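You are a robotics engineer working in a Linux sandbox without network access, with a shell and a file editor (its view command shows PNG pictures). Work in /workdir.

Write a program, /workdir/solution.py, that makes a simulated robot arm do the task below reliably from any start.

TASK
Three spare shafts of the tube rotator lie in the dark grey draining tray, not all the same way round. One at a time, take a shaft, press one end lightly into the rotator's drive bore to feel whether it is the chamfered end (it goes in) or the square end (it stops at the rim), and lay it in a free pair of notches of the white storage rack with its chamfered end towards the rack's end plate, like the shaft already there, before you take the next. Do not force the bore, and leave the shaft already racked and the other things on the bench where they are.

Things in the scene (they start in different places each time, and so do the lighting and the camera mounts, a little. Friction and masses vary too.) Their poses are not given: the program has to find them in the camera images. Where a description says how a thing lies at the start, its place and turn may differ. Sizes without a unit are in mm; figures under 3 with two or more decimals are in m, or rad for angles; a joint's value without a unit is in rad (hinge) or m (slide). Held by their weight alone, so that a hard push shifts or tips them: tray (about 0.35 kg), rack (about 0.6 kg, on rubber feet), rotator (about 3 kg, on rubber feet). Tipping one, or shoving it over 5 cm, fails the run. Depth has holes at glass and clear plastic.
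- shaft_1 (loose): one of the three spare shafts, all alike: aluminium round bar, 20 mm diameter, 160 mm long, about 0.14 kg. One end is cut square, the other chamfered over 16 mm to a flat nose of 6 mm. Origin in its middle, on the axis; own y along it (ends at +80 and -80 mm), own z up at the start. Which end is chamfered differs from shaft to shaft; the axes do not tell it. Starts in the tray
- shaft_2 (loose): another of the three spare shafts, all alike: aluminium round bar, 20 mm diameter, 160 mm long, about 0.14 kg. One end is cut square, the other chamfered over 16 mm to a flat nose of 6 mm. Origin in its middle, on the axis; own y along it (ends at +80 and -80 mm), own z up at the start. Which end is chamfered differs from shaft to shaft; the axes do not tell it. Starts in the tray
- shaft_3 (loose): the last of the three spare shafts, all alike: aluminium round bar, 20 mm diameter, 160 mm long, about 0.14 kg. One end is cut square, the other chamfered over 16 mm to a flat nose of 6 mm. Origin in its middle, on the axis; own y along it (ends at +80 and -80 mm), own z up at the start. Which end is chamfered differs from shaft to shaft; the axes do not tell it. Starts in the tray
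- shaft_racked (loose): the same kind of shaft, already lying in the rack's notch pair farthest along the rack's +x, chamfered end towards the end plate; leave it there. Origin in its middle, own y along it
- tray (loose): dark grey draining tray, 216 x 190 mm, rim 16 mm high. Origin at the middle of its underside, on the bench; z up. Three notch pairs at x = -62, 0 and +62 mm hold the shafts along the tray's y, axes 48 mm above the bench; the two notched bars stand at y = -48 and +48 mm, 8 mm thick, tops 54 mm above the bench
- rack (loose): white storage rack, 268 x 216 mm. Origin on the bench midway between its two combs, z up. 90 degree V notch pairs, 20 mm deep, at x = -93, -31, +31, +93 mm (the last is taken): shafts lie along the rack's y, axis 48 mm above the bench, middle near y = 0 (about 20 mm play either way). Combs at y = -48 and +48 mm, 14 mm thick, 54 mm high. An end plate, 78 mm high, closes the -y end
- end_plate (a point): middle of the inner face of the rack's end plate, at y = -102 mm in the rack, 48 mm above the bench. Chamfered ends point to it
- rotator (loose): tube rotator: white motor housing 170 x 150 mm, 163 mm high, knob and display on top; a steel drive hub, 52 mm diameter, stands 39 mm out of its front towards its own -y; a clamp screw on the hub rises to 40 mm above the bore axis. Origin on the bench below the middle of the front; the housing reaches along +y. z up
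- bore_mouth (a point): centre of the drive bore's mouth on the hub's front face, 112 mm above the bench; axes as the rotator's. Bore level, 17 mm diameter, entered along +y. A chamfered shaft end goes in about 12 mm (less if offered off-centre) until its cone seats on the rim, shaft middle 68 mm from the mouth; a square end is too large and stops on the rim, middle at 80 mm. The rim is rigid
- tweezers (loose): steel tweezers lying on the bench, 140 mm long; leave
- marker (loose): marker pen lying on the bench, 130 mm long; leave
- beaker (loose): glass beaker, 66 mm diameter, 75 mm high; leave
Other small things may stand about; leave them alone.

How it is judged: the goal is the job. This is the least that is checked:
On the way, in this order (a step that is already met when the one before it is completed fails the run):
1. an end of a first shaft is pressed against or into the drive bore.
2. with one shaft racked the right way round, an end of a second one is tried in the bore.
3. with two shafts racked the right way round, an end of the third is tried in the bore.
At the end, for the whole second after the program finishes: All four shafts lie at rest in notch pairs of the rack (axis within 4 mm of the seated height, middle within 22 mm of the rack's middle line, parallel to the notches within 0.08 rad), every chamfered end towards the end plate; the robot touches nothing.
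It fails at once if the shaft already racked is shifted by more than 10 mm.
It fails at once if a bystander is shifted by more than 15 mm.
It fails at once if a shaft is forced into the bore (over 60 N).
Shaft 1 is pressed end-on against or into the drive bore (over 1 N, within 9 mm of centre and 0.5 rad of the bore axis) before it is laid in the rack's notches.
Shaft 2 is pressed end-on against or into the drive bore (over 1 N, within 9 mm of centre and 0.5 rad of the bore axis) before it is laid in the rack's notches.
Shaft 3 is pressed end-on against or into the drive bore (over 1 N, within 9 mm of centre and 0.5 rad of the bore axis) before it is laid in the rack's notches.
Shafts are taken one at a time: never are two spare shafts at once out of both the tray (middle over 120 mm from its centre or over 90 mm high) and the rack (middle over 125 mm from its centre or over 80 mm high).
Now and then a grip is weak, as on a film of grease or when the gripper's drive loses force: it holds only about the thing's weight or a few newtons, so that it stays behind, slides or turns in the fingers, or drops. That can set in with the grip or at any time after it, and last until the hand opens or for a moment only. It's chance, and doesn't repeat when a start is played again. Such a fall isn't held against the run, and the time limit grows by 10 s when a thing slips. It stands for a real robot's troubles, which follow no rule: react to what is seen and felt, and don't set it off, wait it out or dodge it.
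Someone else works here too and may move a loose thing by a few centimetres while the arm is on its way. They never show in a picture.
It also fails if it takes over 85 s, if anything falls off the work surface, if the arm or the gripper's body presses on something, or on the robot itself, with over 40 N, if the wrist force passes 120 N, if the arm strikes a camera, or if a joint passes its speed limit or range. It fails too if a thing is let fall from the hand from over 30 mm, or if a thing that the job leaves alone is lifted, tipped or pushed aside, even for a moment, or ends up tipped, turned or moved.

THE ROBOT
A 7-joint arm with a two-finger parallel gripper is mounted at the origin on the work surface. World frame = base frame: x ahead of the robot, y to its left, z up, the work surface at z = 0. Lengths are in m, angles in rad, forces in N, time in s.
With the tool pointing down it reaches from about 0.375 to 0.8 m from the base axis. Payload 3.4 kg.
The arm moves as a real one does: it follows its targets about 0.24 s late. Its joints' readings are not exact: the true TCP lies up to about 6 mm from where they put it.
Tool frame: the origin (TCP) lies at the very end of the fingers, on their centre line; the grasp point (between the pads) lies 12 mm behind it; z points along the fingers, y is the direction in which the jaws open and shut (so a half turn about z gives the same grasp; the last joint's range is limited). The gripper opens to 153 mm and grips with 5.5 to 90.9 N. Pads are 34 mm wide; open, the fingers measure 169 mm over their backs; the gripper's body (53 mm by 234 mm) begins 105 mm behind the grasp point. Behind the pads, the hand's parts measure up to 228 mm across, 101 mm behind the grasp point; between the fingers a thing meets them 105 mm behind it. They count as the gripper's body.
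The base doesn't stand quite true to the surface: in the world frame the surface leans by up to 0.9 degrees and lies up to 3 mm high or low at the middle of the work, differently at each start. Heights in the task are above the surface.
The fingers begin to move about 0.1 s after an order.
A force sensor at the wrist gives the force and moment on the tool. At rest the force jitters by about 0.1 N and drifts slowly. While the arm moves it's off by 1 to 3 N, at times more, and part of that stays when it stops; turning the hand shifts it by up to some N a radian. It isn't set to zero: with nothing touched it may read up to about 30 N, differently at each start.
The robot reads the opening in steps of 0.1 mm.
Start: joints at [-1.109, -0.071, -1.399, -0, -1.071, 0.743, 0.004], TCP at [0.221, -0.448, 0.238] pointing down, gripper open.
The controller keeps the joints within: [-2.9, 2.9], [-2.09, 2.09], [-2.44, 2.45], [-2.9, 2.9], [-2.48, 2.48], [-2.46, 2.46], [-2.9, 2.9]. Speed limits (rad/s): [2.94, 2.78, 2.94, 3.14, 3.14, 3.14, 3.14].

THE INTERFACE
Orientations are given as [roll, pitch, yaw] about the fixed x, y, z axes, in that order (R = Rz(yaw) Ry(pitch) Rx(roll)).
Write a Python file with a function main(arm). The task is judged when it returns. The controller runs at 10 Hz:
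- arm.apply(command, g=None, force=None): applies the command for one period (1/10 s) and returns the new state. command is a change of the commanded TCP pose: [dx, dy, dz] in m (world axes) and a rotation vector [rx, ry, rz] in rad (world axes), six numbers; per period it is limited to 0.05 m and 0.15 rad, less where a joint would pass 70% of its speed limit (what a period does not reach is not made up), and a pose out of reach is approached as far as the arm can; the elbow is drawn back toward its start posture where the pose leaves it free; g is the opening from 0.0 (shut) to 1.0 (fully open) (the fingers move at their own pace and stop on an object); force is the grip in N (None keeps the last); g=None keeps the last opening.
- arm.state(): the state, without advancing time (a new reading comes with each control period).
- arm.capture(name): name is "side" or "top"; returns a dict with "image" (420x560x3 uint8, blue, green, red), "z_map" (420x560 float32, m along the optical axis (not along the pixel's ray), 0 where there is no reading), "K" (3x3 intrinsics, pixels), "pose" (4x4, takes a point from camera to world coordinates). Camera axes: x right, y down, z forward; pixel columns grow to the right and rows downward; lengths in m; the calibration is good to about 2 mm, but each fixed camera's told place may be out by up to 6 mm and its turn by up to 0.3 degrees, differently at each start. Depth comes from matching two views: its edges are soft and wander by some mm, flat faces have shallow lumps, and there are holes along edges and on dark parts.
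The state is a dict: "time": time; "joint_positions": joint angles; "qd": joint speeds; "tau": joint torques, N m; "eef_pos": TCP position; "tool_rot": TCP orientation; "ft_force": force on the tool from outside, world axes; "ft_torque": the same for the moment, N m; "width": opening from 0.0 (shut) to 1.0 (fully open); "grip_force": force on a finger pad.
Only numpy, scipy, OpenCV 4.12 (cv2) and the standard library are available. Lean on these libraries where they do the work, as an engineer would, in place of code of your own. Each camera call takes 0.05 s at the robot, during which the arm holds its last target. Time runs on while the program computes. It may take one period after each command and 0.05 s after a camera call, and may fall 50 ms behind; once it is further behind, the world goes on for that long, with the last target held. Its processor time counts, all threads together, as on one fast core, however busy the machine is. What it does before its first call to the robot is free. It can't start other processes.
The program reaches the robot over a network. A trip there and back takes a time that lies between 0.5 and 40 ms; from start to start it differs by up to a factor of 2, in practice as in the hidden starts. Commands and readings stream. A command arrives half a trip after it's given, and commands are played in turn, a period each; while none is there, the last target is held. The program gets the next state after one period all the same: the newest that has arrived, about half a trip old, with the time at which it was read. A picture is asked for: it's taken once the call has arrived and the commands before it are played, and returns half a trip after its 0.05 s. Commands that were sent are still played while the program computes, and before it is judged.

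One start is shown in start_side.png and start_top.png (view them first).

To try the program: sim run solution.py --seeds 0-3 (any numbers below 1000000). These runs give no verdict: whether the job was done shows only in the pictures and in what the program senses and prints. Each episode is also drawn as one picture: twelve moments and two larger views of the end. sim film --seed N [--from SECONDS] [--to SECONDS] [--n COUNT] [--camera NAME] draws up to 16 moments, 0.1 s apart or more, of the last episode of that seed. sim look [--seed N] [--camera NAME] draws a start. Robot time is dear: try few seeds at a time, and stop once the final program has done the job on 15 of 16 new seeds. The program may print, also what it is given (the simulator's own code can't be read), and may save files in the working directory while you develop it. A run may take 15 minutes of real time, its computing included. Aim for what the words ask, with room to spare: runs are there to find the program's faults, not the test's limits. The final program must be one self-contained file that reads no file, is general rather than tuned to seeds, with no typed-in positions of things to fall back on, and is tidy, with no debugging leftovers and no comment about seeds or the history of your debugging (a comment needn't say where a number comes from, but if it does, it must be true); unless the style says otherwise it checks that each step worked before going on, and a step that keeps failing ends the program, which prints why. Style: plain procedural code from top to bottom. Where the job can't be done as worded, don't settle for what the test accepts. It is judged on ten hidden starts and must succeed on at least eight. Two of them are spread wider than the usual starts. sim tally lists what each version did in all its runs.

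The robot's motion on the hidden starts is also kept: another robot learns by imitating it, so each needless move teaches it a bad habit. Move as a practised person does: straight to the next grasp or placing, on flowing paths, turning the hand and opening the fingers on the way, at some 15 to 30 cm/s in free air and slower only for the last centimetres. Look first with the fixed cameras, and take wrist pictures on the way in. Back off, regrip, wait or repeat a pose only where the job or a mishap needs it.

```bash
cd /workdir; ls -la; sim --help; nproc; python3 -V
```

View /workdir/start_side.png

View /workdir/start_top.png

```text
total 624
drwxr-xr-x  3 agent agent   4096 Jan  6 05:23 .
drwxr-xr-x 23 root  root    4096 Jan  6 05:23 ..
drwxr-xr-x  2 agent agent   4096 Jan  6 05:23 pics
-rw-r--r--  1 agent agent 302099 Jan  1  1970 start_side.png
-rw-r--r--  1 agent agent 320142 Jan  1  1970 start_top.png
usage: sim [-h] {run,look,film,tally} ...

positional arguments:
  {run,look,film,tally}

options:
  -h, --help            show this help message and exit
4
Python 3.13.15
```

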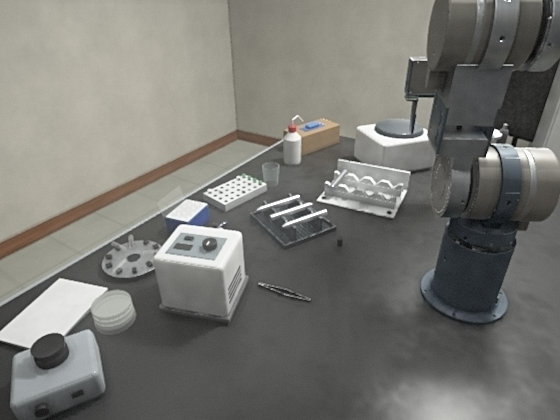

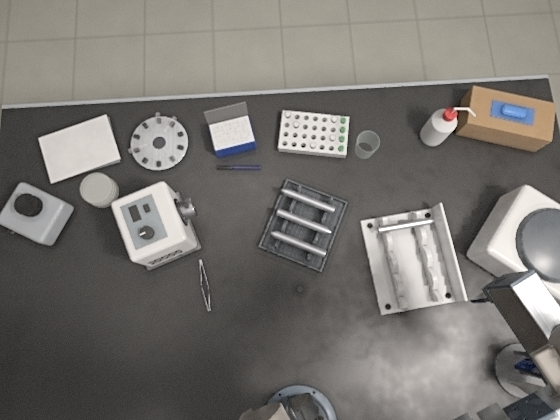

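```bash
cd /workdir; sim run --help; sim look --help; sim film --help; sim tally; ls pics
mkdir -p data; cat > cap.py <<'E'
import numpy as np, pickle, os, time
def main(arm):
    s=arm.state()
    d={n:arm.capture(n) for n in ("top","side")}
    d["top2"]=arm.capture("top")
    d["s"]=s
    print(s); print(d["top"]["pose"],d["top"]["K"],d["side"]["pose"],d["side"]["K"])
    pickle.dump(d,open("data/c_%d.pkl"%time.time_ns(),"wb"))
E
sim run cap.py --seeds 0-1; ls data
```

```text
usage: sim run [-h] [--seeds SEEDS] [--film] program

positional arguments:
  program

options:
  -h, --help     show this help message and exit
  --seeds SEEDS
  --film
usage: sim look [-h] [--seed SEED] [--camera CAMERA]

options:
  -h, --help       show this help message and exit
  --seed SEED
  --camera CAMERA
usage: sim film [-h] [--seed SEED] [--from START] [--to STOP] [--n N]
                [--camera CAMERA]

options:
  -h, --help       show this help message and exit
  --seed SEED
  --from START
  --to STOP
  --n N
  --camera CAMERA
no runs yet
seed 0: ran (1.47 s)
  peaks (forces smoothed over 0.04 s; joint_speed as a share of its limit): {'wrist_N': 0.03, 'joint_speed': 0.0}
  printed:
    {'time': 0.0, 'joint_positions': array([-1.10930662e+00, -7.04914244e-02, -1.39950687e+00,  8.33009141e-05,
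           -1.07124177e+00,  7.42768644e-01,  3.71720305e-03]), 'qd': array([-6.17628309e-04, -2.23086059e-04, -5.22971360e-04,  1.52608024e-04,
            5.93838368e-05,  5.56393719e-04,  5.41946268e-05]), 'tau': array([-1.99557221e-01, -3.64334233e+01,  4.12103179e+01, -1.39472402e+00,
            3.33218532e+00, -1.74533832e-02,  1.14899629e-02]), 'eef_pos': array([ 0.22080957, -0.44809801,  0.23783776]), 'tool_rot': array([ 3.14151710e+00, -1.43349757e-03,  2.02858889e+00]), 'ft_force': array([ 2.61433697,  4.82962895, -8.07718094]), 'ft_torque': array([ 0.17689701, -0.16644992, -0.04397852]), 'grip_force': 0.0, 'width': 0.9998691955526486}
    [[-2.42451352e-02 -9.74453347e-01  2.23277513e-01  2.96802540e-01]
     [-9.99649863e-01  2.59991311e-02  4.91896500e-03 -1.19588872e-03]
     [-1.05983232e-02 -2.23080074e-01 -9.74742508e-01  1.20813067e+00]
     [ 0.00000000e+00  0.00000000e+00  0.00000000e+00  1.00000000e+00]] [[434.79385307   0.         281.21670218]
     [  0.         434.79385307 208.13943228]
     [  0.           0.           1.        ]] [[-0.82634989 -0.28967848  0.48294124 -0.0272172 ]
     [-0.56304224  0.40765851 -0.71888662  0.86970577]
     [ 0.01137088 -0.8659682  -0.49996978  0.68998251]
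     [ 0.          0.          0.          1.        ]] [[400.97131163   0.         270.87742627]
     [  0.         400.97131163 210.09273659]
     [  0.           0.           1.        ]]
seed 1: ran (1.47 s)
  peaks (forces smoothed over 0.04 s; joint_speed as a share of its limit): {'wrist_N': 0.03, 'joint_speed': 0.0}
  printed:
    {'time': 0.0, 'joint_positions': array([-1.10930339e+00, -7.04799826e-02, -1.39952231e+00,  6.34956743e-05,
           -1.07123823e+00,  7.42795734e-01,  3.69530917e-03]), 'qd': array([-4.08445444e-04, -2.80778936e-06,  6.09541503e-04,  6.23894104e-04,
            5.40633751e-04,  4.91255179e-04,  5.41472836e-04]), 'tau': array([ 3.79114185e-01, -3.65875052e+01,  4.12213461e+01, -1.26004321e+00,
            3.32361554e+00, -2.02627014e-03,  1.13558686e-02]), 'eef_pos': array([ 0.22079566, -0.44808805,  0.23782455]), 'tool_rot': array([ 3.14153649e+00, -1.48384909e-03,  2.02860925e+00]), 'ft_force': array([ 0.6653031 , -4.74334889, -2.08656401]), 'ft_torque': array([-0.05534154, -0.01669366,  0.0048303 ]), 'grip_force': 0.0, 'width': 0.9998691955526486}
    [[-3.87584272e-02 -9.74963029e-01  2.18963183e-01  2.94243575e-01]
     [-9.99211823e-01  3.96953255e-02 -1.20586052e-04  2.04733456e-02]
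     [-8.57424787e-03 -2.18795275e-01 -9.75733114e-01  1.22963295e+00]
     [ 0.00000000e+00  0.00000000e+00  0.00000000e+00  1.00000000e+00]] [[434.79385307   0.         281.21670218]
     [  0.         434.79385307 208.13943228]
     [  0.           0.           1.        ]] [[-0.83969304 -0.26894985  0.47178552 -0.01916186]
     [-0.54299944  0.42892299 -0.72192567  0.89033799]
     [-0.00819785 -0.86237523 -0.50620327  0.7006384 ]
     [ 0.          0.          0.          1.        ]] [[400.97131163   0.         270.87742627]
     [  0.         400.97131163 210.09273659]
     [  0.           0.           1.        ]]
2 run
c_1799213037344408547.pkl
c_1799213037481646048.pkl
```

```bash
cd /workdir; cat > cap.py <<'E'
import numpy as np, pickle, os, time
def main(arm):
    s=arm.state()
    d={n:arm.capture(n) for n in ("top","side")}
    d["top2"]=arm.capture("top")
    d["s"]=s
    pickle.dump(d,open("data/c_%d.pkl"%time.time_ns(),"wb"))
E
for i in $(seq 2 15); do sim run cap.py --seeds $i >/dev/null; done; i=0; for f in $(ls data/c_*); do mv $f data/s$i.pkl; i=$((i+1)); done; ls data pics
cat > v.py <<'E'
import pickle,cv2,numpy as np
D=[pickle.load(open(f"data/s{i}.pkl","rb")) for i in range(16)]
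cv2.imwrite("m.png",np.vstack([np.hstack([D[r*4+c]["top"]["image"] for c in range(4)]) for r in range(4)]))
E
python3 v.py
```

View /workdir/m.png

```text
data:
s0.pkl
s1.pkl
s10.pkl
s11.pkl
s12.pkl
s13.pkl
s14.pkl
s15.pkl
s2.pkl
s3.pkl
s4.pkl
s5.pkl
s6.pkl
s7.pkl
s8.pkl
s9.pkl

pics:
```

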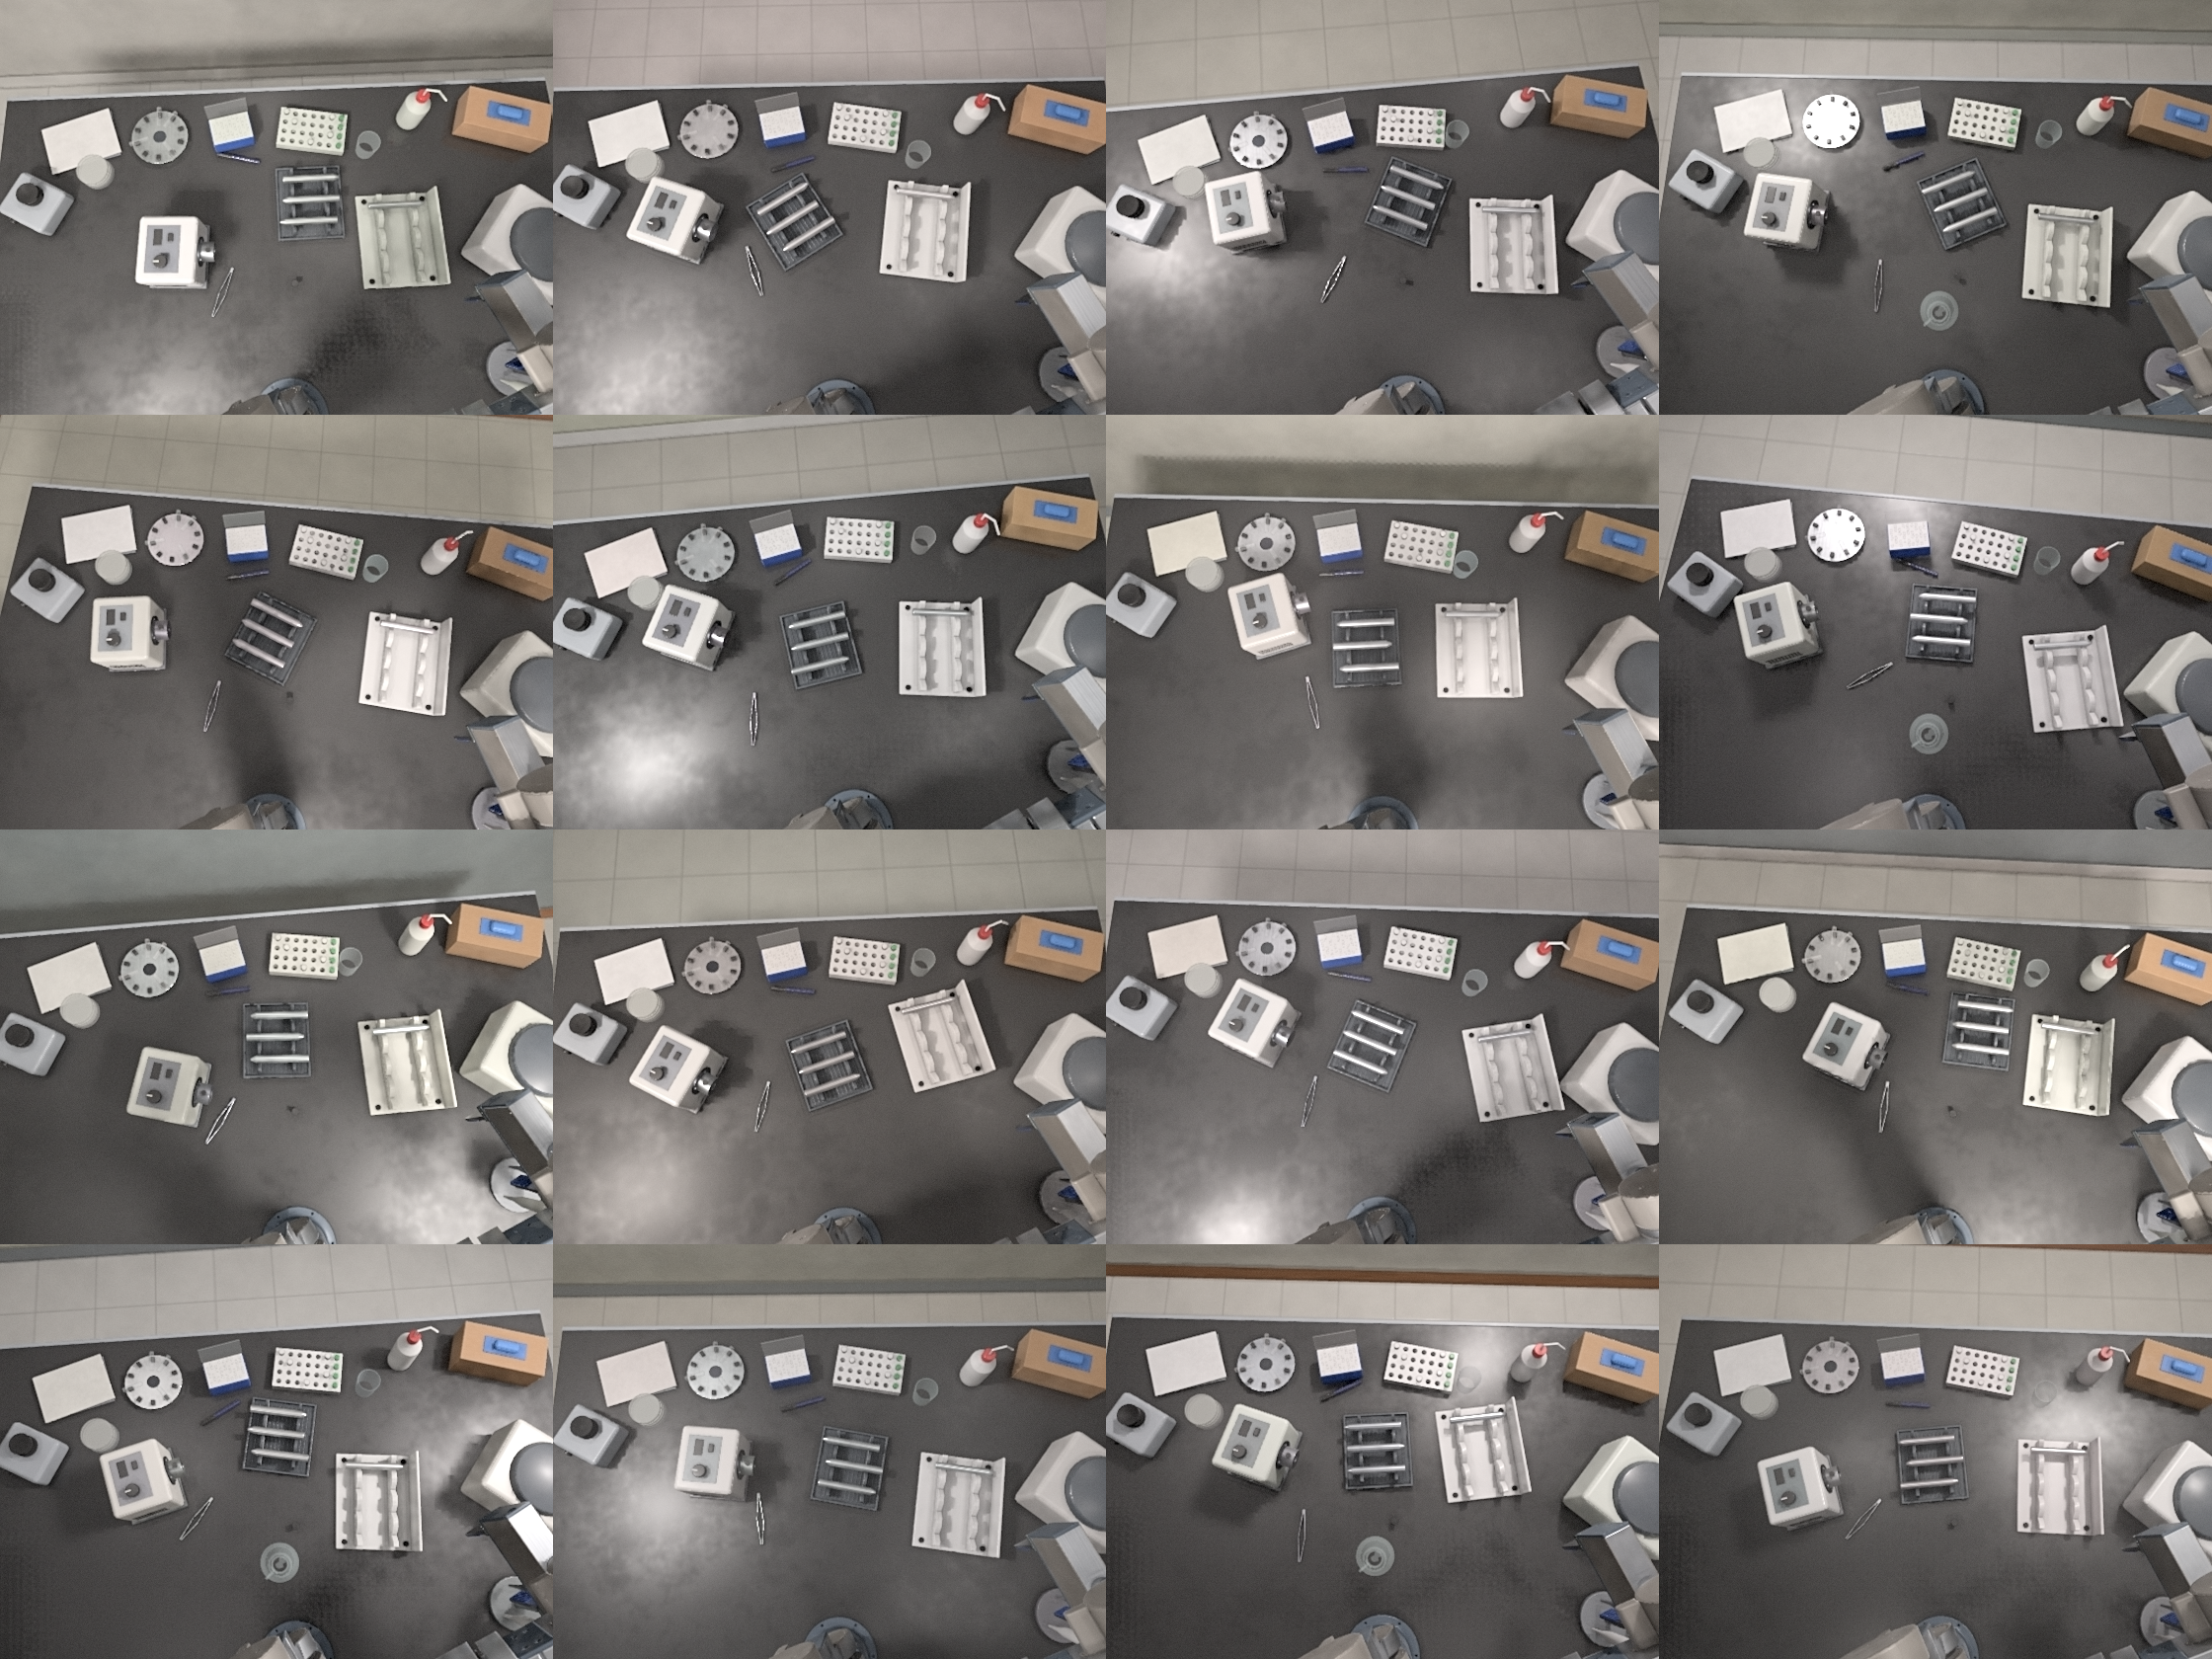

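```bash
cd /workdir; cat > v.py <<'E'
import pickle,cv2,numpy as np,sys
def cloud(c):
    z=c["z_map"];K=c["K"];v,u=np.mgrid[:420,:560]
    P=np.dstack([(u-K[0,2])/K[0,0]*z,(v-K[1,2])/K[1,1]*z,z])
    return P@c["pose"][:3,:3].T+c["pose"][:3,3]
d=pickle.load(open(f"data/s{sys.argv[1]}.pkl","rb"))
out=[]
for n,(r0,r1,c0,c1) in (("top",(140,320,90,480)),("side",(150,330,90,480))):
    c=d[n];P=cloud(c)
    h=cv2.applyColorMap(np.clip((P[...,2]+.01)/.19*255,0,255).astype(np.uint8),cv2.COLORMAP_TURBO);h[c["z_map"]==0]=0
    for im in (c["image"],h): out.append(cv2.resize(im[r0:r1,c0:c1],None,fx=3,fy=3,interpolation=cv2.INTER_NEAREST))
cv2.imwrite("m.png",np.vstack([np.hstack(out[:2]),np.hstack(out[2:])]))
a,b=d["top"]["z_map"],d["top2"]["z_map"];m=(a>0)&(b>0);print(np.percentile(abs(a-b)[m],[50,90,99]))
E
python3 v.py 1; cp m.png m1.png; python3 v.py 8
```

View /workdir/m1.png

View /workdir/m.png

```text
[0.00285995 0.00896058 0.02095685]
[0.00275069 0.00746399 0.01534602]
```

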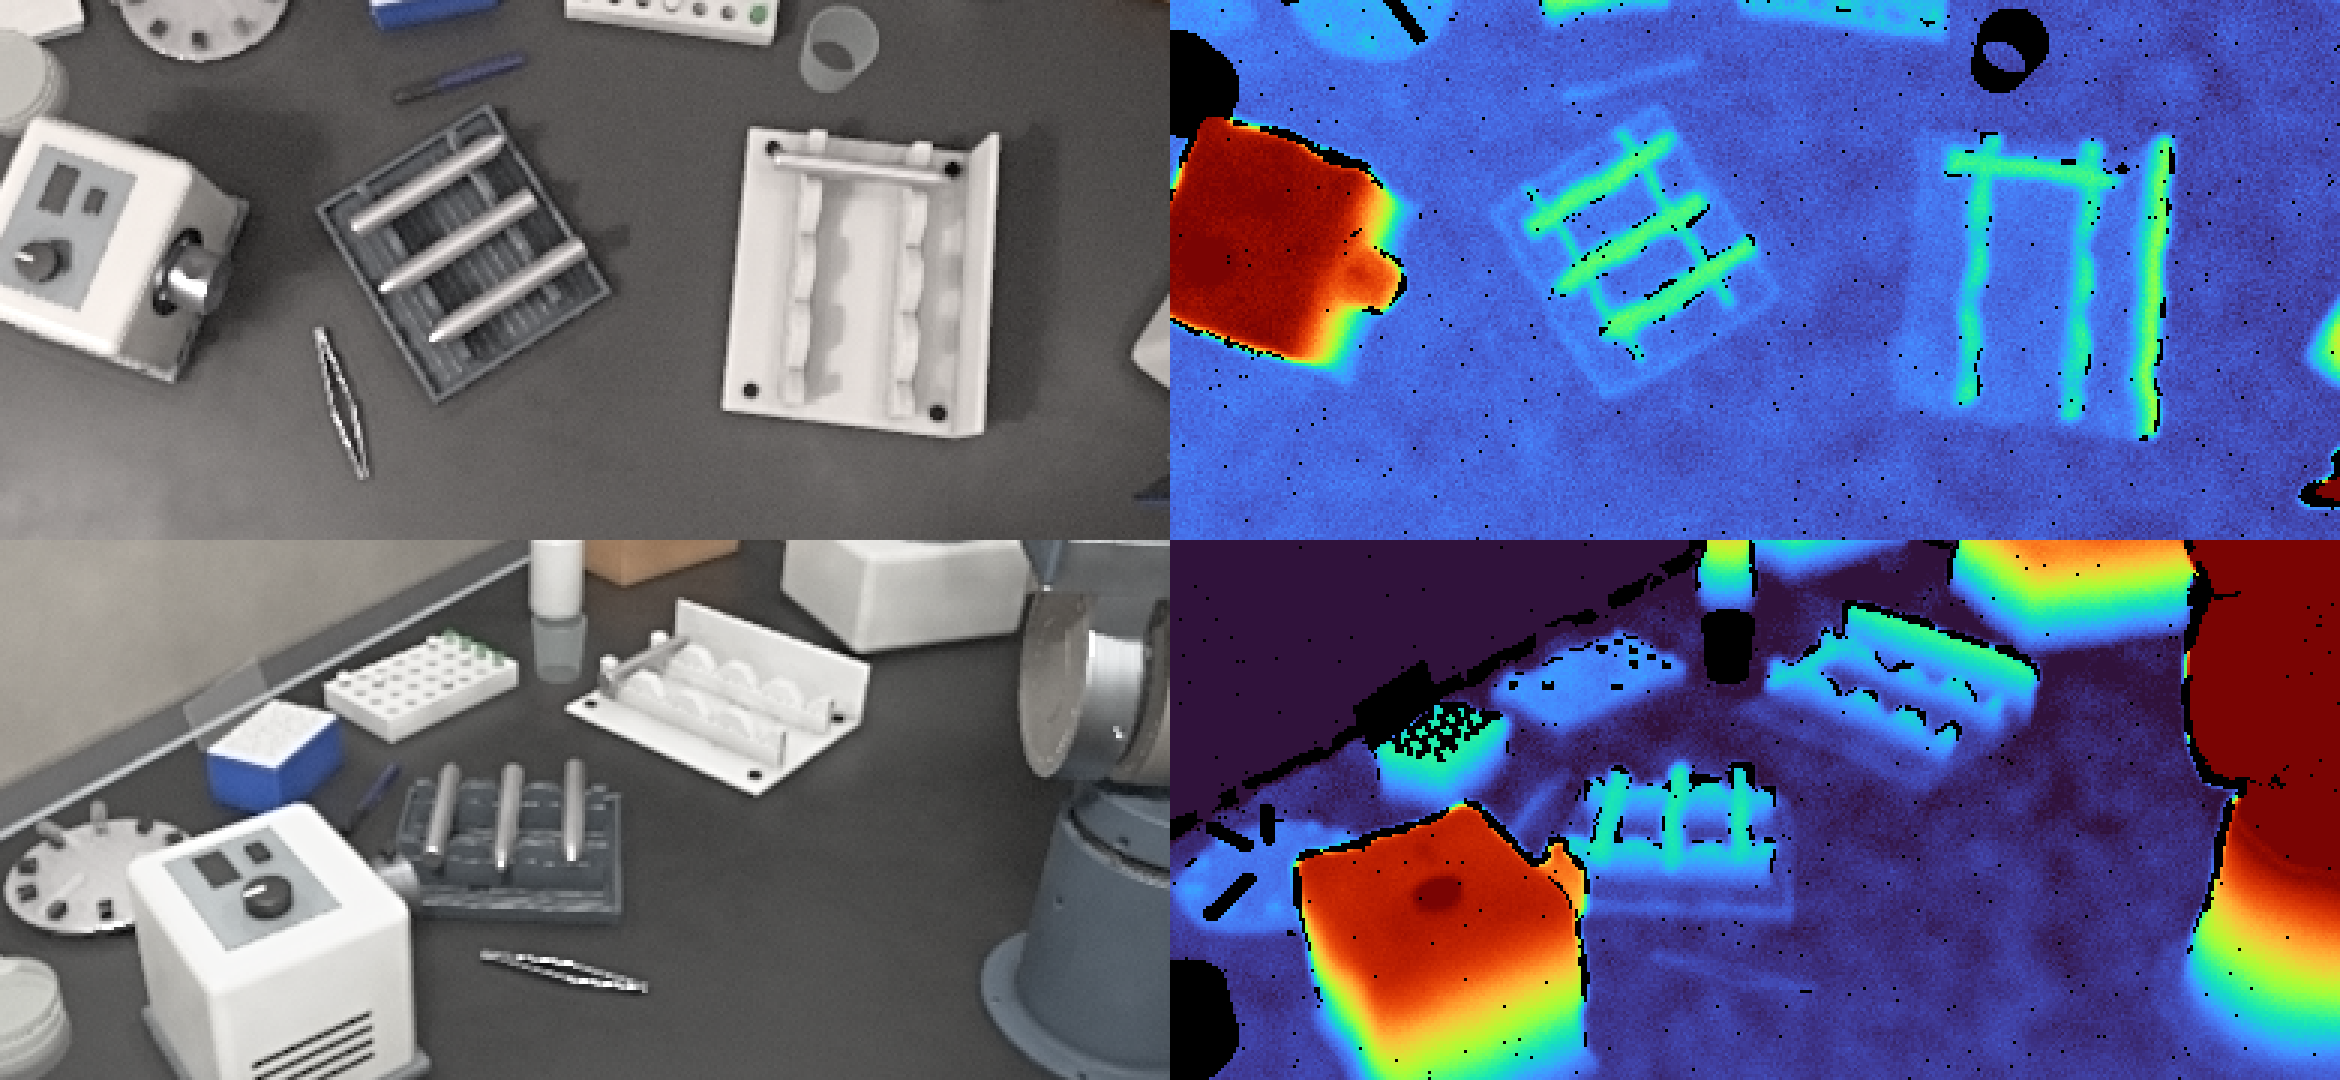

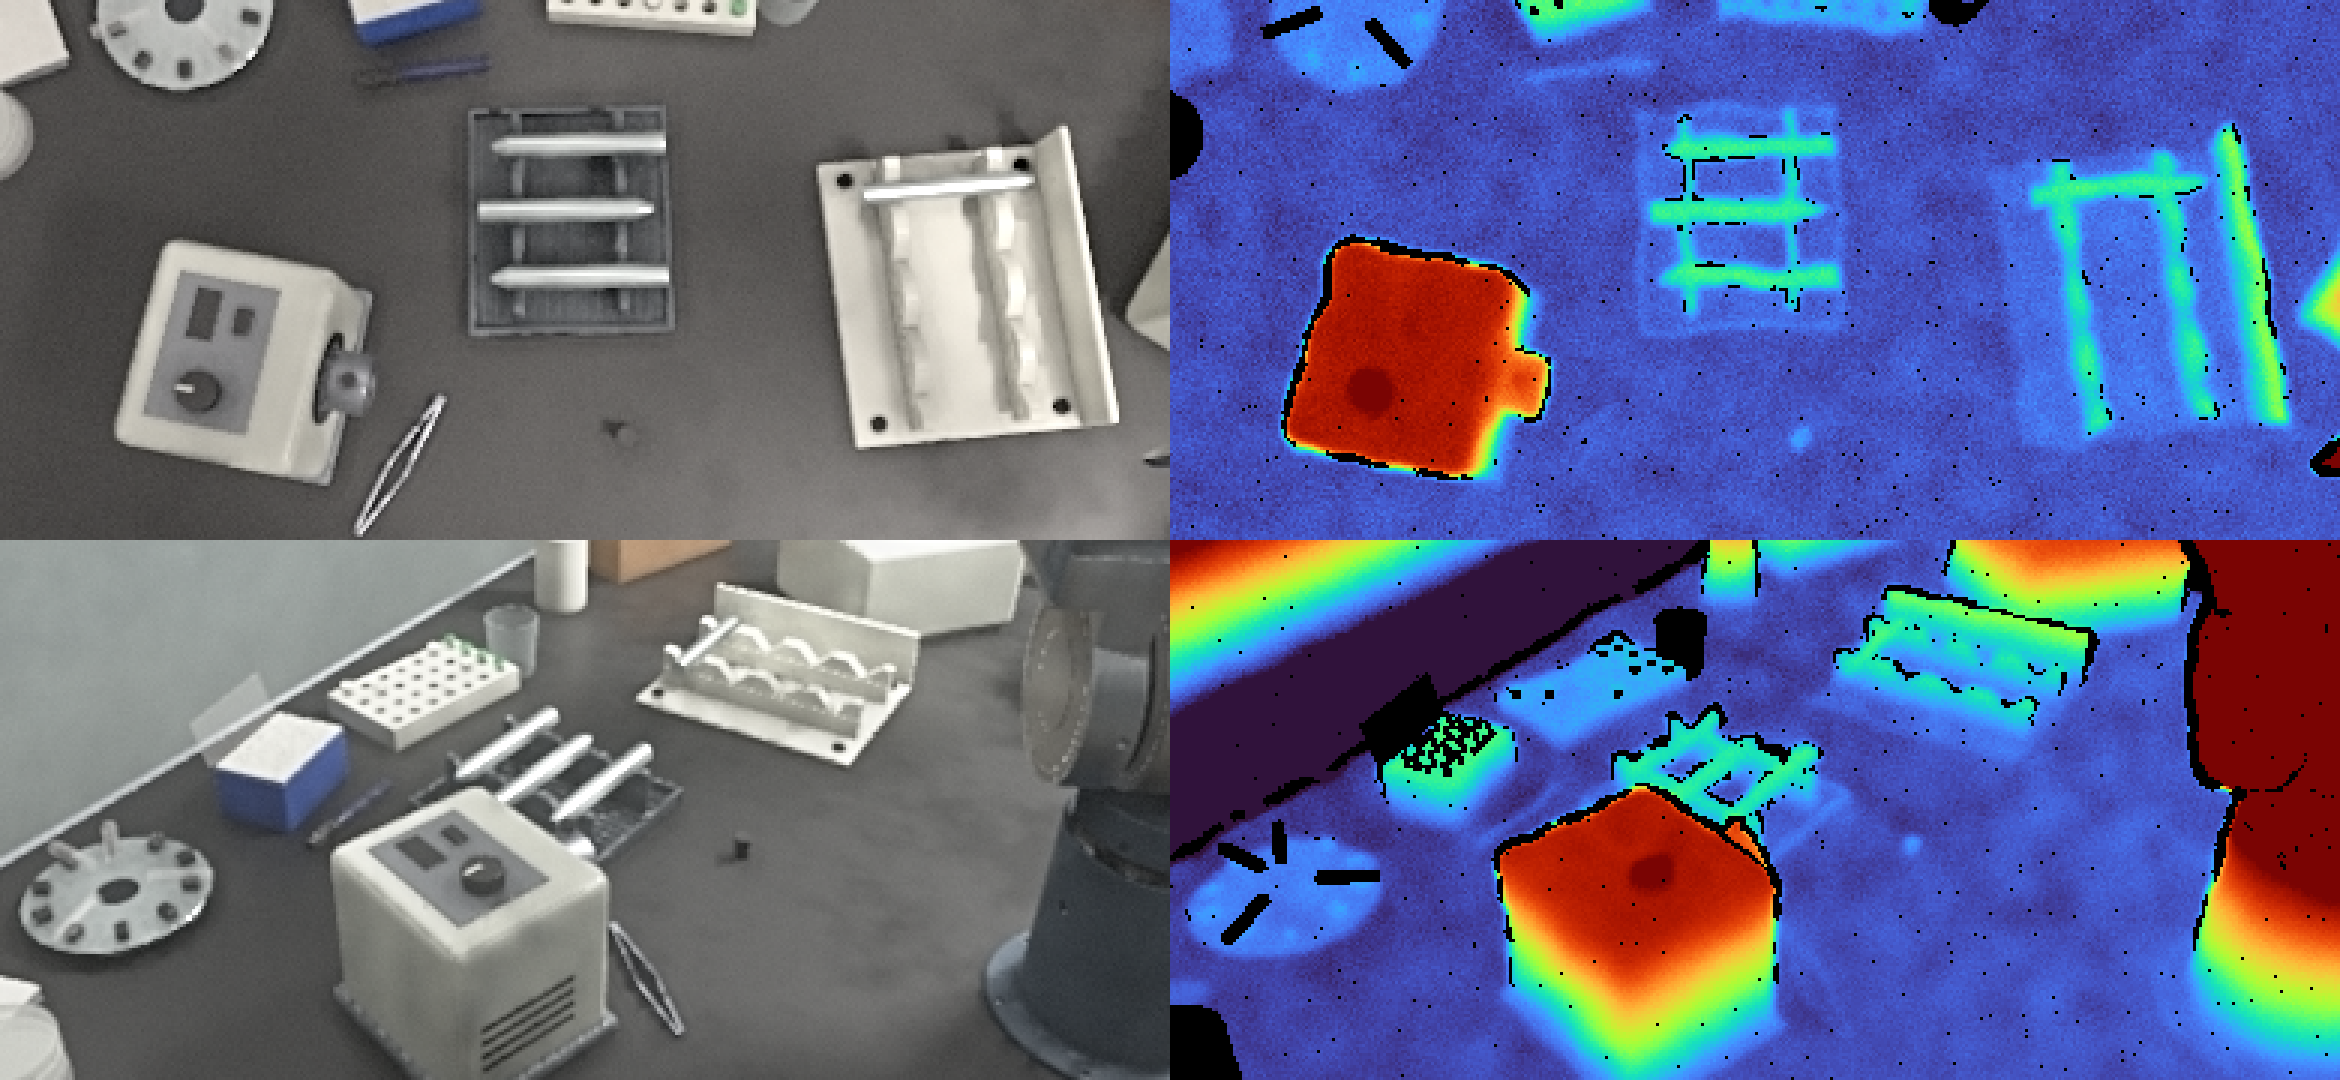

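```bash
cd /workdir; cat > p0.py <<'E'
import pickle,cv2,numpy as np,time
from scipy.optimize import least_squares
def cloud(c,T=None):
    z=c["z_map"];K=c["K"];v,u=np.mgrid[:420,:560]
    P=np.dstack([(u-K[0,2])/K[0,0]*z,(v-K[1,2])/K[1,1]*z,z])
    T=c["pose"] if T is None else T
    return P@T[:3,:3].T+T[:3,3]
def plane(c):
    P=cloud(c)[c["z_map"]>0][::7]
    P=P[(abs(P[:,2])<.03)&(P[:,0]>.15)&(P[:,0]<.8)&(abs(P[:,1])<.5)]
    A=np.c_[P[:,:2],np.ones(len(P))];m=np.ones(len(P),bool)
    for t in (.012,.008,.005,.005,.005):
        w=np.linalg.lstsq(A[m],P[m,2],rcond=None)[0];m=abs(A@w-P[:,2])<t
    n=np.r_[-w[:2],1];n/=np.linalg.norm(n)
    R=cv2.Rodrigues(np.cross([0,0,1],n))[0];B=np.eye(4);B[:3,:3]=R;B[2,3]=w[2]
    return B,w
def rot(a): return np.array([[np.cos(a),-np.sin(a)],[np.sin(a),np.cos(a)]])
def h_rot(x,y):
    h=np.where((abs(x)<.085)&(y>0)&(y<.15),.163,0)
    return np.where((abs(x)<.026)&(y<=0)&(y>-.039),.135,h)
def h_rack(x,y):
    h=np.where((abs(x)<.134)&(abs(y)<.108),.006,0)
    h=np.where((abs(x)<.134)&(abs(abs(y)-.048)<.007),.048,h)
    h=np.where((abs(x)<.134)&(abs(y+.105)<.005),.078,h)
    return np.where((abs(x-.093)<.01)&(abs(y)<.08),.056,h)
def h_tray(x,y):
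    h=np.where((abs(x)<.108)&(abs(y)<.095),.006,0)
    h=np.where((abs(x)<.1)&(abs(abs(y)-.048)<.004),.048,h)
    return np.where(((abs(x)<.01)|(abs(abs(x)-.062)<.01))&(abs(y)<.08),.056,h)
C=.005
def coarse(P,f,r):
    H=np.zeros((200,280),np.float32);i=((P[:,0]-0)/C+.5).astype(int);j=((P[:,1]+.7)/C+.5).astype(int)
    m=(i>=0)&(i<200)&(j>=0)&(j<280);np.maximum.at(H,(i[m],j[m]),np.minimum(P[m,2],.2).astype(np.float32))
    H=cv2.GaussianBlur(H,(0,0),1)
    n=int(r/C);g=np.mgrid[-n:n+1,-n:n+1]*C;best=(-1,)
    for a in np.arange(-1.2,1.2,.05):
        x=g[0]*np.cos(a)+g[1]*np.sin(a);y=-g[0]*np.sin(a)+g[1]*np.cos(a)
        t=cv2.GaussianBlur(f(x,y).astype(np.float32),(0,0),1)
        s=cv2.matchTemplate(H,t,cv2.TM_CCOEFF_NORMED);_,v,_,l=cv2.minMaxLoc(s)
        if v>best[0]:best=(v,(l[1]+n)*C,(l[0]+n)*C-.7,a)
    return best
def ortho(c,T,pose,z,xr,yr,res=.001):
    x,y=np.meshgrid(np.arange(*xr,res),np.arange(*yr,res),indexing="ij")
    W=np.dstack([x,y])@rot(pose[2]).T+pose[:2];W=np.dstack([W,np.full(x.shape,z)])
    Q=(W-T[:3,3])@T[:3,:3];uv=(Q@c["K"].T);uv=(uv[...,:2]/uv[...,2:]).astype(np.float32)
    return cv2.remap(c["image"],uv,None,cv2.INTER_CUBIC)
if __name__=="__main__":
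    R={}
    for s in range(16):
        d=pickle.load(open(f"data/s{s}.pkl","rb"));c=d["top"];B,w=plane(c);T=np.linalg.inv(B)@c["pose"]
        P=cloud(c,T)[c["z_map"]>0];t=time.time()
        r=[coarse(P,lambda x,y:h_rot(x,y+.06),.12),coarse(P,h_tray,.13),coarse(P,h_rack,.16)]
        r[0]=(r[0][0],*(np.array(r[0][1:3])+rot(r[0][3])@[0,-.06]),r[0][3])
        print(s,np.round(w*1000,1),np.round(plane(d["side"])[1]*1000,1),*[np.round(x,3) for x in r],round(time.time()-t,2));R[s]=r
    pickle.dump(R,open("coarse.pkl","wb"))
E
python3 p0.py
```

```text
0 [-13.8   3.4   7.6] [-14.4  -2.1   6.5] [ 0.984  0.427  0.225 -0.05 ] [ 0.951  0.575 -0.075  0.   ] [ 0.545  0.49  -0.315  0.   ] 0.13
1 [ 0.3  9.9 10. ] [-3.8 10.9 -1.5] [ 0.982  0.494  0.344 -0.35 ] [0.947 0.53  0.11  0.55 ] [ 0.882  0.5   -0.25  -0.15 ] 0.13
2 [ 7.  10.4 -5.2] [ 8.  12.1 -2.6] [0.984 0.584 0.311 0.15 ] [ 0.962  0.585 -0.07  -0.45 ] [ 0.513  0.525 -0.09   1.1  ] 0.13
3 [15.3  0.6 -8.8] [16.1 -1.3 -8.1] [ 0.978  0.499  0.36  -0.1  ] [ 0.945  0.56  -0.035  0.45 ] [ 0.534  0.53  -0.045  0.4  ] 0.13
4 [-10.1  -3.2   3.4] [-11.6  -0.7  -1.2] [0.981 0.489 0.346 0.15 ] [ 0.935  0.525  0.045 -0.4  ] [ 0.773  0.49  -0.34  -0.1  ] 0.13
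5 [-0.2 12.7 -4.6] [ 0.2 15.4 -3.4] [ 0.989  0.529  0.321 -0.45 ] [0.939 0.495 0.045 0.1  ] [ 0.555  0.5   -0.295 -0.15 ] 0.13
6 [-9.1 -1.2  6.4] [-7.8  2.4  8.7] [0.987 0.583 0.238 0.3  ] [0.927 0.495 0.055 0.05 ] [ 0.904  0.5   -0.255  0.   ] 0.13
7 [10.9 11.2 -6. ] [ 7.6 12.3 -5.1] [0.978 0.521 0.381 0.45 ] [0.927 0.565 0.015 0.   ] [ 0.512  0.535  0.02  -0.05 ] 0.13
8 [-4.3 -1.6  8.8] [-7.9 -3.1  8.6] [ 0.986  0.417  0.223 -0.3  ] [ 0.932  0.555  0.    -0.1  ] [ 0.484  0.525  0.005 -0.05 ] 0.13
9 [-7.9 -6.3  1.8] [-12.   -0.4  -7.9] [ 0.986  0.451  0.357 -0.5  ] [0.952 0.495 0.025 0.3  ] [ 0.911  0.56  -0.295  0.2  ] 0.13
10 [-10.9   9.5   7.1] [-11.    9.5   3.2] [ 0.986  0.524  0.286 -0.45 ] [ 0.944  0.52   0.04  -0.35 ] [ 0.521  0.49   0.05  -0.35 ] 0.13
11 [ 4.2 -7.  -1.8] [ 6.5 -3.3 -2.5] [ 0.986  0.474  0.199 -0.35 ] [ 0.935  0.585 -0.1   -0.05 ] [ 0.847  0.505 -0.345 -0.1  ] 0.13
12 [ 12.9  -3.5 -12. ] [10.6 -6.3 -5.3] [0.984 0.51  0.297 0.25 ] [ 0.917  0.61   0.    -0.2  ] [ 0.497  0.58   0.005 -0.2  ] 0.13
13 [-4.7  3.9  6.8] [-14.3   4.9   4.6] [ 0.981  0.504  0.255 -0.1  ] [ 0.95   0.51  -0.035 -0.2  ] [ 0.545  0.485 -0.025 -0.2  ] 0.13
14 [ 7.3 -6.7 -1. ] [ 9.6 -7.5 -5.1] [ 0.985  0.507  0.278 -0.3  ] [0.943 0.545 0.03  0.1  ] [ 0.913  0.55  -0.26   0.15 ] 0.13
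15 [-0.1 13.3 -6.4] [ 0.9 10.3 -3.1] [0.979 0.446 0.319 0.35 ] [0.924 0.515 0.045 0.1  ] [ 0.537  0.5   -0.315 -0.05 ] 0.13
```

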